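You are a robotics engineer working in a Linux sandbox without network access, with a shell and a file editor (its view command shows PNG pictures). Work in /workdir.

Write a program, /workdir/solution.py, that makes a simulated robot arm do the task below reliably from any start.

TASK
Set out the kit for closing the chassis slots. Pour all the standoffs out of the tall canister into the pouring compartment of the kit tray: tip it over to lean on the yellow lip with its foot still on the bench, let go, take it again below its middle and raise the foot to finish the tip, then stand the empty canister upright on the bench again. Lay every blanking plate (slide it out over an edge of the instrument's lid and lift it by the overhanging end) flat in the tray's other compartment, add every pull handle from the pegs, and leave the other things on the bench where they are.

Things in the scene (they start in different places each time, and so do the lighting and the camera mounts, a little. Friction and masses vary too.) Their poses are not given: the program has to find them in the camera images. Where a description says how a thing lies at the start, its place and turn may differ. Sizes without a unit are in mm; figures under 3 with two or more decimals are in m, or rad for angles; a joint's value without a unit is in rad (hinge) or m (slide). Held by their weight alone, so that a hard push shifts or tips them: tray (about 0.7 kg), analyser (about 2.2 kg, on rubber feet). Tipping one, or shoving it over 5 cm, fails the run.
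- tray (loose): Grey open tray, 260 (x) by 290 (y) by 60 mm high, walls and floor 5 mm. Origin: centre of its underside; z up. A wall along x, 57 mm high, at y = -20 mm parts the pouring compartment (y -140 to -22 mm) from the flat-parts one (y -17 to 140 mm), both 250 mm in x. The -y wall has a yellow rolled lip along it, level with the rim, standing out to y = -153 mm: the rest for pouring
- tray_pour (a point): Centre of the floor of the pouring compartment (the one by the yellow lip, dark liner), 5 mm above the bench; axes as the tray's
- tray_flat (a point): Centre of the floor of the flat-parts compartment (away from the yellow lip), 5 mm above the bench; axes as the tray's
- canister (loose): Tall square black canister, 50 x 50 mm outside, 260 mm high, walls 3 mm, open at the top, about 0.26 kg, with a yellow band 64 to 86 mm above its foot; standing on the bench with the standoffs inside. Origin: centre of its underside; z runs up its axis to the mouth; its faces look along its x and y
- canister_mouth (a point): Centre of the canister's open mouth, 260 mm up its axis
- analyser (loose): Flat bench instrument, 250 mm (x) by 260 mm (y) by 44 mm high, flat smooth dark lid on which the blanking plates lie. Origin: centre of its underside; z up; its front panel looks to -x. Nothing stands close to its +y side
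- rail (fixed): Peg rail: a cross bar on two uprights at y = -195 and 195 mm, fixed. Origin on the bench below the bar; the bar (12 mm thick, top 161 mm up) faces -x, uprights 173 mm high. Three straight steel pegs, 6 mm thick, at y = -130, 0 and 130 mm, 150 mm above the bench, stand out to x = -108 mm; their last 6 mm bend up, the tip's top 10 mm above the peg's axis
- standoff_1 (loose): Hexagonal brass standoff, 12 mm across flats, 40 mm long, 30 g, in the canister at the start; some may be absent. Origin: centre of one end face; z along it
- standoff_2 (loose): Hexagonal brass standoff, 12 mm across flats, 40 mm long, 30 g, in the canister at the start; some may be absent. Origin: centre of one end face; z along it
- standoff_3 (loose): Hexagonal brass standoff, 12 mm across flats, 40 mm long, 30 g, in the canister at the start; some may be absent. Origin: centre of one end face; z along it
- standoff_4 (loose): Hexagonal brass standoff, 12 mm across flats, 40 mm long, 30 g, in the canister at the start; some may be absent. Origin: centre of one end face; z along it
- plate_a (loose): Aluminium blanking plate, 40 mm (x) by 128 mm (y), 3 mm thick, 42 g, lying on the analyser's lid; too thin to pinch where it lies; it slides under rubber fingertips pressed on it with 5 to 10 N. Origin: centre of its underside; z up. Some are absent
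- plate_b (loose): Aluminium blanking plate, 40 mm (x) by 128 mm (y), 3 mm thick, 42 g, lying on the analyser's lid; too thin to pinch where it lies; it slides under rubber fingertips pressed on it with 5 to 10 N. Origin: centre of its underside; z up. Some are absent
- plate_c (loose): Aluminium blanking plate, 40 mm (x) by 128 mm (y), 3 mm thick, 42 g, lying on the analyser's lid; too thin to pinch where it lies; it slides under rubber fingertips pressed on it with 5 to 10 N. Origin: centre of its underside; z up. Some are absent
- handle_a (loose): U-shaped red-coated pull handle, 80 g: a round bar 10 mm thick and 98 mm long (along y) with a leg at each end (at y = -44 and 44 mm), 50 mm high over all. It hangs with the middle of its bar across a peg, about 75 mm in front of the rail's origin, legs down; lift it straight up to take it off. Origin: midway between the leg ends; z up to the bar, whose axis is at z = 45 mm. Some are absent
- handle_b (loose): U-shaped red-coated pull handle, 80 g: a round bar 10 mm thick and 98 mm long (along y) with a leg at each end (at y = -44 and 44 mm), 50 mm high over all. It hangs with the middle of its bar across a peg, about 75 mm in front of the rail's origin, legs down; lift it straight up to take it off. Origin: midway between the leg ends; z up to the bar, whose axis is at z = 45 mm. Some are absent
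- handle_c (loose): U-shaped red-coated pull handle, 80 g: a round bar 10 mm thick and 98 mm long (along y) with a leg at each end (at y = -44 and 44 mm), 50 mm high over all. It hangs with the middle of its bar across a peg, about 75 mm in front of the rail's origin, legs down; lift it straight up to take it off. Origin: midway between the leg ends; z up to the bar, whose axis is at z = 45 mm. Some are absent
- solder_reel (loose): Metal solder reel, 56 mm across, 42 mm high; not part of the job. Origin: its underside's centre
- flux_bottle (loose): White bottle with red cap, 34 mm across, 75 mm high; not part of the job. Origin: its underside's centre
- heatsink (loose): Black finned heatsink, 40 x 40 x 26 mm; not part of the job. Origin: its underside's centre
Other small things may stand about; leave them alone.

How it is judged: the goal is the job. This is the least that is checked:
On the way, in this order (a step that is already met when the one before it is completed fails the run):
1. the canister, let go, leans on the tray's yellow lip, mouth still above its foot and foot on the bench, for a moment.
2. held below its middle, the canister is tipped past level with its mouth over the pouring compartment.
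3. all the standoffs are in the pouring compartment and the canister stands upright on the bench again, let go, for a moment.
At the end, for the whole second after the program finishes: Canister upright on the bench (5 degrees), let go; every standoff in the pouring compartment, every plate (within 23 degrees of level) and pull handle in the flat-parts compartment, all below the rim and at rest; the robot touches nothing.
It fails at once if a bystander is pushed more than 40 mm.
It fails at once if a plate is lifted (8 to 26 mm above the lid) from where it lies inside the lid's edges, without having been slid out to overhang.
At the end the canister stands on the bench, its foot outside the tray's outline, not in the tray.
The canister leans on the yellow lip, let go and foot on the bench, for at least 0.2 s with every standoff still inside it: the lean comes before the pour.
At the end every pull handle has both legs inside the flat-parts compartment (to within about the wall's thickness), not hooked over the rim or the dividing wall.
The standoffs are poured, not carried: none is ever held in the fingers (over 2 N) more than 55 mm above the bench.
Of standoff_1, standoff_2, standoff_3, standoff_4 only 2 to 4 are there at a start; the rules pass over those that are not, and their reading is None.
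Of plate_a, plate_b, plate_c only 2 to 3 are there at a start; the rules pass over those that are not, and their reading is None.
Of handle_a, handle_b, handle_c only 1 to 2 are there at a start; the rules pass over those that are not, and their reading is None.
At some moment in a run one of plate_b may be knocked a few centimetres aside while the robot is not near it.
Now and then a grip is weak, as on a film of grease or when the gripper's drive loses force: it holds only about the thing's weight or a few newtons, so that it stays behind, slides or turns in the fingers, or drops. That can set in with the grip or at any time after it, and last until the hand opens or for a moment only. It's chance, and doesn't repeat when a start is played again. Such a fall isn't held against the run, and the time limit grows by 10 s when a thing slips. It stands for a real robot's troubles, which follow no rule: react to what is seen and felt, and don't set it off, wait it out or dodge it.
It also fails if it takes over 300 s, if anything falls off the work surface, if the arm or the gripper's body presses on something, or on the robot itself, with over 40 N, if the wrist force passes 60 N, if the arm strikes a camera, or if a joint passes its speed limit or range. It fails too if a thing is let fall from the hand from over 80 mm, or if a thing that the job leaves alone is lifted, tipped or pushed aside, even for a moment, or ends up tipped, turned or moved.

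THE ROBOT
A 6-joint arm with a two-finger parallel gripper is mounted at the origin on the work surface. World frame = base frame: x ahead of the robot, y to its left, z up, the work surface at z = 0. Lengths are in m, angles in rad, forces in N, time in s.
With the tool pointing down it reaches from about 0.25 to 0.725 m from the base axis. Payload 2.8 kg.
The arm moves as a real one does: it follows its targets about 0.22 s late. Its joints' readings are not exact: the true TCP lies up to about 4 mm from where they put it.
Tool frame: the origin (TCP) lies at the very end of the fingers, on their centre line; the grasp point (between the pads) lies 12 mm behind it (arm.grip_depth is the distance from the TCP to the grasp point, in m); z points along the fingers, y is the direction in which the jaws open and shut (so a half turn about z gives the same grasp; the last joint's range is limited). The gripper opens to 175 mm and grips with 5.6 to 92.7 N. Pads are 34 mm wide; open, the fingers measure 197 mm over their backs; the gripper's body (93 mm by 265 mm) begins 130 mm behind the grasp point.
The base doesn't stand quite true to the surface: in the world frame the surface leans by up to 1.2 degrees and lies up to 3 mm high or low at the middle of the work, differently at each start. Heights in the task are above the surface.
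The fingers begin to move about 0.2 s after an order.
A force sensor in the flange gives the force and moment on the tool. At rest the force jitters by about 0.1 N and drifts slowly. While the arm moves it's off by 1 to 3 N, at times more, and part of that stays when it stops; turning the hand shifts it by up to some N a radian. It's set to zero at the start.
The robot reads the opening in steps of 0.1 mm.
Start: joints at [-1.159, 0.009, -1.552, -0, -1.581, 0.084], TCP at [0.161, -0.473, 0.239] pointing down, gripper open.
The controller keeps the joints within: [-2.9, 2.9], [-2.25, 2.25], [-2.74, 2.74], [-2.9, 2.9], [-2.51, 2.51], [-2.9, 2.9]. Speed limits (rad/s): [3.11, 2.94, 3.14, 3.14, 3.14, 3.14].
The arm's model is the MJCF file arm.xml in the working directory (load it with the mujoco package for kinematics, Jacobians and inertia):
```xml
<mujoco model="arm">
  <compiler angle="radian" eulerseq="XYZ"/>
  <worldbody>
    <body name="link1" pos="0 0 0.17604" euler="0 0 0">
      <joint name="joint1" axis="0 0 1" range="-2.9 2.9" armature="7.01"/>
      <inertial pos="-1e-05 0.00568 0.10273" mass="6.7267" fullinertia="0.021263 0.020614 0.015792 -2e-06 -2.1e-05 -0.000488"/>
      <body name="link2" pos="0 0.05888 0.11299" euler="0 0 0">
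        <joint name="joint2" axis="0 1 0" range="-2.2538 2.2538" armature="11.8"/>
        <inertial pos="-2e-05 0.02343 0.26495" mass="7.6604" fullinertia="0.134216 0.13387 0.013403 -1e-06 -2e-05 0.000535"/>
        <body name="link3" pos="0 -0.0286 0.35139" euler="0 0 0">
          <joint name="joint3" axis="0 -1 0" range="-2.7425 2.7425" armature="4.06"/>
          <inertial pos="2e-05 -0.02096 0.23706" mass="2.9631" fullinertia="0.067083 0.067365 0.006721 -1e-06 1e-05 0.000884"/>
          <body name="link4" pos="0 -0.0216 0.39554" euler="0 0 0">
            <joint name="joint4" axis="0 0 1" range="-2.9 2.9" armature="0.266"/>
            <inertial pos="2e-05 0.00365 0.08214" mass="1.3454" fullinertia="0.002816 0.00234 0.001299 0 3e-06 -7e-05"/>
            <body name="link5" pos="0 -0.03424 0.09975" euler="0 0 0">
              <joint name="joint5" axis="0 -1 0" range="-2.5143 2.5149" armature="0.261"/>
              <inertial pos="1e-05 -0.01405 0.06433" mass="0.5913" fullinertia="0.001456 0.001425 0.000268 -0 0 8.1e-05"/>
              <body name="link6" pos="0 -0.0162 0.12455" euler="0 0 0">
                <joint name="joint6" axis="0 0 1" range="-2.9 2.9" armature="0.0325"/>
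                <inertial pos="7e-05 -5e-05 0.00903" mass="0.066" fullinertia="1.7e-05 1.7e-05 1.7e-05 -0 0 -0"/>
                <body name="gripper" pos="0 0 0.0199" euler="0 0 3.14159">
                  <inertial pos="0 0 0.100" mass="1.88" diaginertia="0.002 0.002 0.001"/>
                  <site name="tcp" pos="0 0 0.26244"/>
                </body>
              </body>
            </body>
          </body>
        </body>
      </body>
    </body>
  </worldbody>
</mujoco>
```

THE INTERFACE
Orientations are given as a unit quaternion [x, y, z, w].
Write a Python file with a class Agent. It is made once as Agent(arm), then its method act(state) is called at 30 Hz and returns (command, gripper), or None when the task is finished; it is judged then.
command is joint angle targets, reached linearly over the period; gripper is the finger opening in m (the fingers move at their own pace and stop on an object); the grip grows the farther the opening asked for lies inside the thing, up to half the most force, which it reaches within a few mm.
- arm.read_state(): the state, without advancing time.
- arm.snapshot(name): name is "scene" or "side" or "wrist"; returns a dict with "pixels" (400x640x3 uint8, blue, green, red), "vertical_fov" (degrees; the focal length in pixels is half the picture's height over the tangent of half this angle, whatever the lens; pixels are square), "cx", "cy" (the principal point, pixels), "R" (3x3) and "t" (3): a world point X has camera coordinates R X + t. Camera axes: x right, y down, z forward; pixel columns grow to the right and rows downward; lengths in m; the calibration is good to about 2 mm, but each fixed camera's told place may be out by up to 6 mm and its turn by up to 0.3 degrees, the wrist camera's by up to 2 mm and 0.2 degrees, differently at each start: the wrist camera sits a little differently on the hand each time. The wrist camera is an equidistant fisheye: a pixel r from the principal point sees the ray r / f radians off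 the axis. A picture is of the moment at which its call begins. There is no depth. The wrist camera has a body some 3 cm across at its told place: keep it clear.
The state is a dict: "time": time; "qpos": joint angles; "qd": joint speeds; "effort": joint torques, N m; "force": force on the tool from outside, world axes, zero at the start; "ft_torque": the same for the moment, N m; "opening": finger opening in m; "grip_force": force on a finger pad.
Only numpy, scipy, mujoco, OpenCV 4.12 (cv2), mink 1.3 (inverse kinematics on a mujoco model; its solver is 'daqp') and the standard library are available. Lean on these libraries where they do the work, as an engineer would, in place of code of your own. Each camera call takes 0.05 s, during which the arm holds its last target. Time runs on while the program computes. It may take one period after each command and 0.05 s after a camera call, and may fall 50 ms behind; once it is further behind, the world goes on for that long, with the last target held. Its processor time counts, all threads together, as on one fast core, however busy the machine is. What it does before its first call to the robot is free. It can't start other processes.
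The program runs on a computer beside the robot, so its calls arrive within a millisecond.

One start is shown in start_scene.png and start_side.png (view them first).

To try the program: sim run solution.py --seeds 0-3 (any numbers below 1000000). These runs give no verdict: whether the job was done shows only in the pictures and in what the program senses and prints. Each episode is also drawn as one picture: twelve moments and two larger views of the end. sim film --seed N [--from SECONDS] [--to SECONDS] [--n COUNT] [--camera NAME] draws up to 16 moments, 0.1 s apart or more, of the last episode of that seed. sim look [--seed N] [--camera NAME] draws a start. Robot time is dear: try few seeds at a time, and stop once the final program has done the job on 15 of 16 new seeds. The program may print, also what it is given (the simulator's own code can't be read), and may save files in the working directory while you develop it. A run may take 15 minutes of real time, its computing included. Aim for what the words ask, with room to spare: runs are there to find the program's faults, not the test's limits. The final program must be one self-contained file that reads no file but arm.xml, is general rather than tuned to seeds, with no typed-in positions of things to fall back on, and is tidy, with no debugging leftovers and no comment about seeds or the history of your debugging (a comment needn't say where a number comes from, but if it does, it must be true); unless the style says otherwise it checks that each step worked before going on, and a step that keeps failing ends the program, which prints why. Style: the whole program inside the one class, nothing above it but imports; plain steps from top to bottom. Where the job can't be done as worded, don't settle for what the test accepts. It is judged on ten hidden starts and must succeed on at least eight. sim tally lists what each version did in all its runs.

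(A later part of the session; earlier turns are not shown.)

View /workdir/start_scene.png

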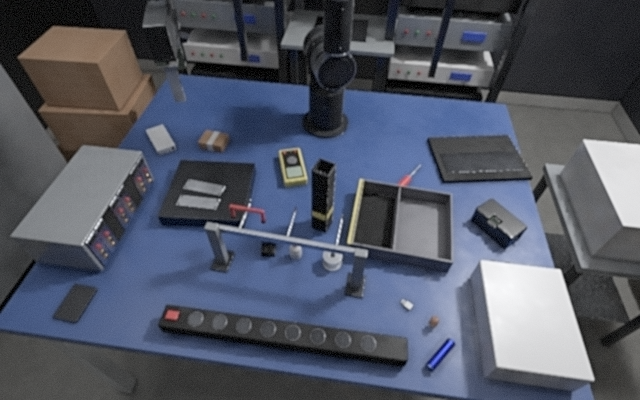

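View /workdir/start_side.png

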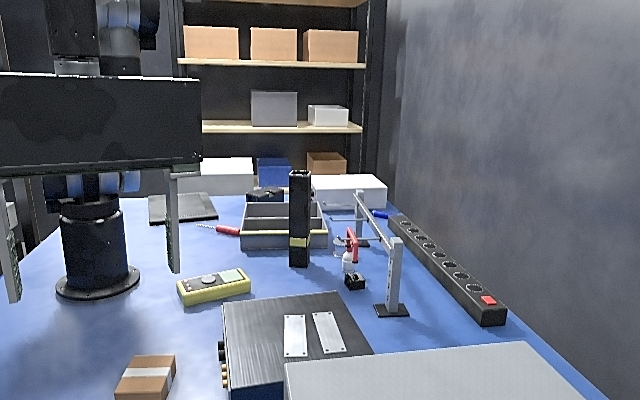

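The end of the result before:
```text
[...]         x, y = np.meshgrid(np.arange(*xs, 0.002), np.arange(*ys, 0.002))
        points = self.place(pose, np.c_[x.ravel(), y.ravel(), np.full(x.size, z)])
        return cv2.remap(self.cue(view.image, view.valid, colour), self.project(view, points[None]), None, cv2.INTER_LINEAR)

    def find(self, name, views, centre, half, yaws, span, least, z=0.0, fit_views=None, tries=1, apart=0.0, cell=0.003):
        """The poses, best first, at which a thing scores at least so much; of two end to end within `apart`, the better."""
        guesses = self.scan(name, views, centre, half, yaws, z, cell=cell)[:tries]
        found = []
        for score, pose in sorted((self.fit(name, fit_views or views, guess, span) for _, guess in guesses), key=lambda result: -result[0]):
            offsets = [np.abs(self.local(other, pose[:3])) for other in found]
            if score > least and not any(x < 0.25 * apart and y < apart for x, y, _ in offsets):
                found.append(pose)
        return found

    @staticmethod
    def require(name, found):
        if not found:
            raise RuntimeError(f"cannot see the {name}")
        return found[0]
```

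```bash
cd /workdir; wc -l solution.py; sed -n 1,330p solution.py
```

```bash
cd /workdir; sed -n 331,680p solution.py
```

```bash
cd /workdir; sed -n '681,$p' solution.py; cat dev/rep.py
```

```text
1099 solution.py
from types import SimpleNamespace

import cv2
import mink
import mujoco
import numpy as np
from scipy.optimize import differential_evolution
from scipy.spatial.transform import Rotation


class Agent:
    """Sets out the kit: pours the standoffs, then lays plates and handles in the tray.

    The job is a generator that yields once per control period; read it from job() down.
    A hand pose is [x, y, z, heading, tilt] of the TCP: the wrist camera is on the heading's
    side and the tilt swings the fingers from straight down towards the heading.
    A thing's pose is [x, y, z, yaw, about its x, about its y].
    """

    DT = 1 / 30
    OPEN = 0.175
    CLEAR_Z = 0.31          # fingertips above everything on the bench
    CARRY_Z = 0.20          # fingertips above everything but the standing canister
    TOP_GRIP = 0.215        # distances from the canister's foot
    LOW_GRIP = 0.095
    TOP_TILT = 0.85
    LIP_Y = -0.149          # where the canister bears on the lip, in the tray's frame
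    PINCH = 0.050           # pads' distance from a plate's centre
    BY_LEGS = (0, 0, 0.028), 0.098      # grips of a handle: the point between the pads, and the width
    BY_BAR = (0, 0, 0.045), 0.010
    HANDLE_AREA = 0.0019    # a lying handle, seen from above
    REACH = (0.5, 0.0), (0.25, 0.5)     # centre and half size of the bench within reach
    QUARTER_TURN = np.radians(np.arange(-45, 45, 5.0))
    CELL = 0.004            # the bench map's cell and its first corner
    CORNER = np.array([0.10, -0.70])

    class Setback(Exception):
        """A step went wrong in a way that is worth another try."""

    def __init__(self, arm):
        cv2.setNumThreads(1)
        self.arm = arm
        self.model = mujoco.MjModel.from_xml_path("arm.xml")
        self.model.jnt_range[2, 1] = -0.2       # the elbow stays up
        self.kinematics = mink.Configuration(self.model)
        self.task = mink.FrameTask("tcp", "site", position_cost=1.0, orientation_cost=0.3)
        self.limits = [mink.ConfigurationLimit(self.model)]
        self.describe_things()
        self.steps = self.job()

    def act(self, state):
        self.state = state
        try:
            next(self.steps)
        except StopIteration:
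            return None
        except RuntimeError as reason:
            print(f"Stopped at {state['time']:.0f} s: {reason}")
            return None
        return self.q.copy(), self.gap

    # ------------------------------------------------------------------ the job

    def job(self):
        self.q = np.array(self.state["qpos"])
        self.hand = self.measured_hand()
        self.gap, self.held, self.slack = self.OPEN, 0.0, 0
        yield from self.survey()
        yield from self.tend_canister(poured=False, distance_from_work=self.room("lid"))
        yield from self.collect("plate", self.look_at_lid, self.take_plate, self.pick_up_plate, self.put_plate)
        yield from self.collect("handle", self.look_at_pegs, self.take_handle, self.pick_up_handle, self.put_handle)
        yield from self.wait(1.0)
        if np.sum(self.colour_over(self.tray_view, "yellow", self.tray, (-0.125, 0.125), (-0.13, -0.022), 0.012) > 0.4) < 50:
            raise RuntimeError("no standoffs are to be seen in the pouring compartment")
        print("The kit is set out.")

    def survey(self):
        """Look over the arm's reach; find the tray, rail, canister, analyser and clutter."""
        scene = self.snap("scene")
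        views = yield from self.look_around()
        both = views + [scene]
        facing = np.radians(np.arange(-36, 37, 2.0))
        span = [0.008, 0.008, 0.012, 0.04, 0, 0]
        self.tray = self.require("tray", self.find("tray", both, *self.REACH, facing, span, 0.4, fit_views=views))
        self.rail = self.require("rail", self.find("rail", both, (0.6, 0.0), (0.2, 0.3), facing, span, 0.3))
        self.can = self.require("canister", self.find("canister", both, *self.REACH, self.QUARTER_TURN,
                                                      [0.008, 0.008, 0.012, 0.15, 0, 0], 0.3, fit_views=views, tries=3))
        plate = self.require("plates", self.find("plate", views[:1], *self.REACH, facing, [0.012, 0.012, 0.014, 0.06, 0, 0],
                                                 0.5, z=0.044, fit_views=views, tries=2))
        self.lid = self.require("analyser", self.find("lid", views[:1], plate[:2], (0.11, 0.10), facing, [0.008, 0.008, 0, 0.04, 0, 0],
                                                      0.25, z=plate[2] - 0.044, fit_views=views[:2]))
        self.map_clutter(both)
        self.first_views = views

    def look_around(self):
        """Three pictures from high above the arm's reach, starting at the nearer end."""
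        yield from self.rise(self.CLEAR_Z)
        self.gap, views = self.OPEN, []
        for x, y in ((0.40, -0.25), (0.46, 0.0), (0.42, 0.25))[::1 if self.hand[1] < 0 else -1]:
            yield from self.move([x, y, 0.36, 0, 0], speed=0.45)
            views.append((yield from self.look()))
        return views

    def recover(self, setback):
        """Let go and draw the hand clear, ready to look again."""
        print(f"{self.state['time']:.0f} s: {setback}")
        yield from self.let_go(self.state["opening"] + 0.025)
        yield from self.move(self.backed(self.hand, 0.06), speed=0.15)
        yield from self.rise(self.CARRY_Z)

    # ------------------------------------------------------------------ the canister

    def tend_canister(self, poured, distance_from_work):
        """Lean, pour, stand up and park the canister, choosing each step by how it is seen to lie."""
        for _ in range(12):
            view = yield from self.locate_canister()
            try:
                if self.can[4] != 0 and self.leans_on_lip() and not poured:
                    yield from self.pour()
                    poured = True
                elif self.can[4] != 0:
                    yield from self.stand_canister()
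                elif not poured or self.brass_inside(view):
                    poured = False
                    yield from self.lean_canister()
                elif (spot := self.choose_parking(distance_from_work)) is not None:
                    yield from self.shift_canister(spot)
                    yield from self.release_canister()
                else:
                    return
            except self.Setback as setback:
                yield from self.recover(setback)
        raise RuntimeError("the canister is not empty and upright after repeated tries")

    def locate_canister(self):
        """Find the canister from above: where it should be, or else standing or lying anywhere."""
        for attempt in range(2):
            standing = self.can[4] > -0.6
            if standing:
                yield from self.travel(self.over(self.can[:2], self.CLEAR_Z, self.can[3] + np.pi / 2), 0.12)
                view = yield from self.look()
                found = self.find("mouth", [view], self.can[:2], (0.03, 0.03), self.can[3] + self.QUARTER_TURN,
                                  [0.004, 0.004, 0, 0.1, 0, 0], 0.35, z=self.bench(self.can), cell=0.001)
            else:
                middle = self.place(self.can, [0, 0, 0.15])
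                yield from self.travel(self.over(middle, self.CARRY_Z, self.reachable(self.can[3] + np.pi / 2, middle)), 0.12)
                view = yield from self.look()
                found = self.find_lying_canister([view], self.can[:2], (0.04, 0.06), self.can[3] + np.arange(-0.2, 0.21, 0.04))
            if found:
                self.can = found[0]
                return view
            if attempt == 0:
                views = yield from self.look_around()
                found = (self.find("canister", views, *self.REACH, self.QUARTER_TURN, [0.008, 0.008, 0.012, 0.15, 0, 0], 0.35, tries=3)
                         or self.find_lying_canister(views, *self.REACH, np.radians(np.arange(-180, 180, 5.0))))
                self.can = self.require("canister", found)
        raise RuntimeError("the canister is not to be seen from above")

    def find_lying_canister(self, views, centre, half, yaws):
        """Poses of a canister with its foot on the bench, leaning on something or lying flat."""
        z = self.bench(centre) + 0.024
        found = []
        for tilt in (1.26, 1.55):
            for _, guess in self.scan("canister", views, centre, half, yaws, z, (-tilt, 0))[:2]:
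                guess[2] = self.bench(guess) + 0.024
                found.append(self.fit("canister", views, guess, [0.008, 0.012, 0, 0.06, 0.16, 0], effort=16))
        score, pose = max(found, key=lambda result: result[0])
        if score < 0.3:
            return []
        x, run = self.lip_crossing(pose)
        on_lip = -np.arctan2(run, self.tray[2] + 0.06 - pose[2] + 0.024)
        if abs(x) < 0.13 and 0.1 < run < 0.25 and abs(pose[4] - on_lip) < 0.2:
            pose[4] = on_lip
        return [pose]

    def lip_crossing(self, pose):
        """Where along the lip a lying canister points, and how far the lip is from its foot's edge."""
        x, y, _ = self.local(self.tray, self.place(pose, [0, 0.025, 0]))
        skew = pose[3] - self.tray[3]
        run = (self.LIP_Y - y) / max(np.cos(skew), 1e-3)
        return x - run * np.sin(skew), run

    def leans_on_lip(self):
        x, run = self.lip_crossing(self.can)
        return abs(x) < 0.095 and 0.15 < run < 0.235 and abs(self.wrap(self.can[3] - self.tray[3], 2 * np.pi)) < 0.35 and self.can[4] > -1.4

    def brass_inside(self, view):
        """Seen from above, standoffs give the glossy inner walls a warm tint, even through a blue haze of glare."""
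        points = self.place(self.can, np.mgrid[-0.019:0.02:0.001, -0.019:0.02:0.001, 0.26:0.261].reshape(3, -1).T)
        smooth = cv2.GaussianBlur(view.image, (0, 0), 1)
        blue, _, red = cv2.remap(smooth, self.project(view, points[None]), None, cv2.INTER_LINEAR)[0].T
        warmest, haze = np.percentile(red - blue, [95, 10])
        return warmest - 0.75 * min(haze, 0) > 12

    def lean_canister(self):
        """Set the standing canister before the lip, tip it on to the lip and let go."""
        spot, lean = self.choose_lane()
        yield from self.shift_canister(spot)
        start = self.can.copy()
        yield from self.pivot(start, 0, lean - 0.05)
        yield from self.feel(lambda u: self.hand_for(self.tipped(start, lean - 0.05 + 0.09 * u)), 1.8, 2.5)
        yield from self.release_canister()

    def pour(self):
        """Take the leaning canister below its middle, raise its foot over the lip, and lay it back."""
        yield from self.take_canister(self.LOW_GRIP, -self.can[4])
        yaw, rest, steep = self.can[3], -self.can[4], np.radians(138)
        ahead = self.direction(yaw + np.pi / 2)
        run = self.lip_crossing(self.can)[1]
        lip = self.place(self.can, [0, 0.025, run / np.sin(rest)])

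        def pouring(tilt, lift=0.0):
            """The hand pose that keeps the mouth low in the compartment and the side just off the lip."""
            out = np.interp(tilt, [rest, np.pi / 2], [0.26 * np.sin(rest) - run, 0.058])
            slope = -1 / np.tan(tilt)
            height = max(0.005 - out * slope, 0.005 - (out - 0.009) * slope, -0.022)
            pose = np.array([0, 0, 0, yaw, -tilt, 0])
            pose[:3] = lip + ahead * out + [0, 0, height + lift] - self.place(pose, [0, 0.025, 0.26])
            return self.hand_for(pose)

        yield from self.move(pouring(rest), speed=0.05)
        yield from self.follow(lambda u: pouring(rest + u * (steep - rest)), 4.5)
        yield from self.move(pouring(steep, 0.022), speed=0.05)
        yield from self.wait(0.8)
        yield from self.follow(lambda u: pouring(steep + u * (rest - steep), 0.022 * (1 - u) ** 2), 2.6)
        yield from self.lower(0.012, 3.0)
        yield from self.release_canister()

    def stand_canister(self):
        """Take the lying canister near its mouth and stand it up on its foot."""
        yield from self.take_canister(self.TOP_GRIP, max(self.TOP_TILT, -self.can[4] - 0.45))
        yield from self.pivot(self.can.copy(), -self.can[4], 0)
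        yield from self.move(self.hand + [0, 0, 0.003, 0, 0])
        yield from self.lower(0.012, 2.0)
        yield from self.release_canister()

    def shift_canister(self, spot):
        """Carry the standing canister just above the bench and set it down at a spot, still held."""
        self.can[3] = spot[3] + self.wrap(self.can[3] - spot[3], np.pi / 2)
        unloaded = yield from self.take_canister(self.TOP_GRIP, self.TOP_TILT)
        hop = np.array([0, 0, 0.007, 0, 0, 0])
        start, goal = self.can + hop, np.array([*spot[:2], self.can[2] + self.bench(spot) - self.bench(self.can), *spot[3:]]) + hop
        yield from self.move(self.hand_for(start), speed=0.05)
        yield from self.settle()
        way, length = self.route(start, goal, self.room("clutter", "tray", "lid", "rail"), 0.055)
        periods = int(max(1.0, length / 0.07, abs(goal[3] - start[3]) / 0.45) / self.DT)
        trail, weight = [self.hand], unloaded - self.state["force"][2]
        for i in range(1, periods + 1):
            weight += 0.25 * (unloaded - self.state["force"][2] - weight)
            if weight < 1.0:
                yield from self.move(trail[max(0, i - 12)])
                yield from self.lower(0.012, 2.0)
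                self.can = self.held_pose()
                raise self.Setback("the canister slid down in the fingers")
            yield from self.step(self.hand_for(way(self.ease(i / periods))))
            trail.append(self.hand)
        if not (yield from self.lower(0.018, 2.0)):
            raise self.Setback("the canister's foot did not meet the bench")
        self.can = self.held_pose()

    def take_canister(self, along, tilt):
        """Grip the canister this far from its foot; give the upward force felt before gripping."""
        self.grip = np.array([0, 0, along, tilt])
        self.can[3] = self.reachable(self.can[3] + np.pi / 2, self.can) - np.pi / 2
        yield from self.travel(self.backed(self.hand_for(self.can), 0.08), 0.07)
        yield from self.move(self.hand_for(self.can), speed=0.12)
        yield from self.settle()
        unloaded = (yield from self.mean_force())[2]
        yield from self.close(0.05, "canister")
        return unloaded

    def release_canister(self):
        self.can = self.held_pose()
        yield from self.let_go(0.07)
        yield from self.wait(0.3)
        yield from self.move(self.backed(self.hand, 0.08), speed=0.2)

    def pivot(self, start, tilt_from, tilt_to):
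        """Turn the canister about the edge of its foot, which stays on the bench."""
        def hand(u):
            self.can = self.tipped(start, tilt_from + u * (tilt_to - tilt_from))
            return self.hand_for(self.can)
        yield from self.follow(hand, 3.3)

    def tipped(self, pose, tilt):
        turned = np.array([*pose[:4], -tilt, 0])
        turned[:3] += self.place(pose, [0, 0.025, 0]) - self.place(turned, [0, 0.025, 0])
        return turned

    def hand_for(self, pose):
        """The hand pose that holds the canister at this pose with the present grip."""
        hand = np.array([*self.place(pose, self.grip[:3]), pose[3] + np.pi / 2, self.grip[3] + pose[4]])
        return self.backed(hand, -self.arm.grip_depth)

    def held_pose(self):
        pose = np.array([0, 0, 0, self.hand[3] - np.pi / 2, self.hand[4] - self.grip[3], 0])
        pose[:3] = self.backed(self.hand, self.arm.grip_depth)[:3] - self.place(pose, self.grip[:3])
        return pose

    def choose_lane(self):
        """Where to stand the canister, and how far to tip it, to keep clear of everything."""
        low, pegs = self.room("clutter", "lid"), self.room("rail")
        lanes = []
        for x in np.arange(-0.08, 0.081, 0.005):
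            for skew in np.arange(-0.24, 0.25, 0.06):
                for run in (0.19, 0.175):
                    spot = np.array([*self.place(self.tray, [x, self.LIP_Y, 0]), self.tray[3] + skew, 0, 0])
                    spot[:3] = self.place(spot, [0, -run - 0.025, 0])
                    body = self.place(spot, [[0, y, 0] for y in np.linspace(0, run + 0.02, 12)])
                    fingers = self.place(spot, [[side, y, 0] for side in (-0.046, 0.046) for y in (0.09, 0.108, 0.125)])
                    margin = min(low(body).min() - 0.028, low(fingers).min() - 0.003, pegs(body).min() - 0.049, 0.03)
                    merit = (margin - 0.03 * abs(skew) - 0.05 * abs(x - 0.06 * skew) + 0.1 * run
                             - 0.02 * np.linalg.norm(spot[:2] - self.can[:2]))
                    lanes.append((merit, margin, spot, np.arctan2(run, self.tray[2] + 0.06 - self.bench(spot))))
        _, margin, spot, lean = max(lanes, key=lambda lane: lane[0])
        if margin < 0:
            raise RuntimeError("there is no free lane in which to tip the canister")
        return spot, lean

    def choose_parking(self, distance_from_work):
        """A free spot for the canister that leaves the hand room for its next work, or None if it is well placed."""
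        shifts = np.vstack([[0, 0], np.mgrid[-0.15:0.151:0.01, -0.2:0.201:0.01].reshape(2, -1).T])
        spots = self.can[:2] + shifts
        merit = (np.minimum(distance_from_work(spots), 0.225) + np.minimum(self.room("rail")(spots), 0.11)
                 + 3 * np.minimum(self.room("clutter", "tray", "lid")(spots), 0.056)
                 - 10 * np.maximum(0, 0.36 - np.linalg.norm(spots, axis=1)) - 0.1 * np.linalg.norm(shifts, axis=1))
        if merit.max() < merit[0] + 0.018:
            return None
        return np.array([*spots[merit.argmax()], self.can[2], self.tray[3], 0, 0])
```

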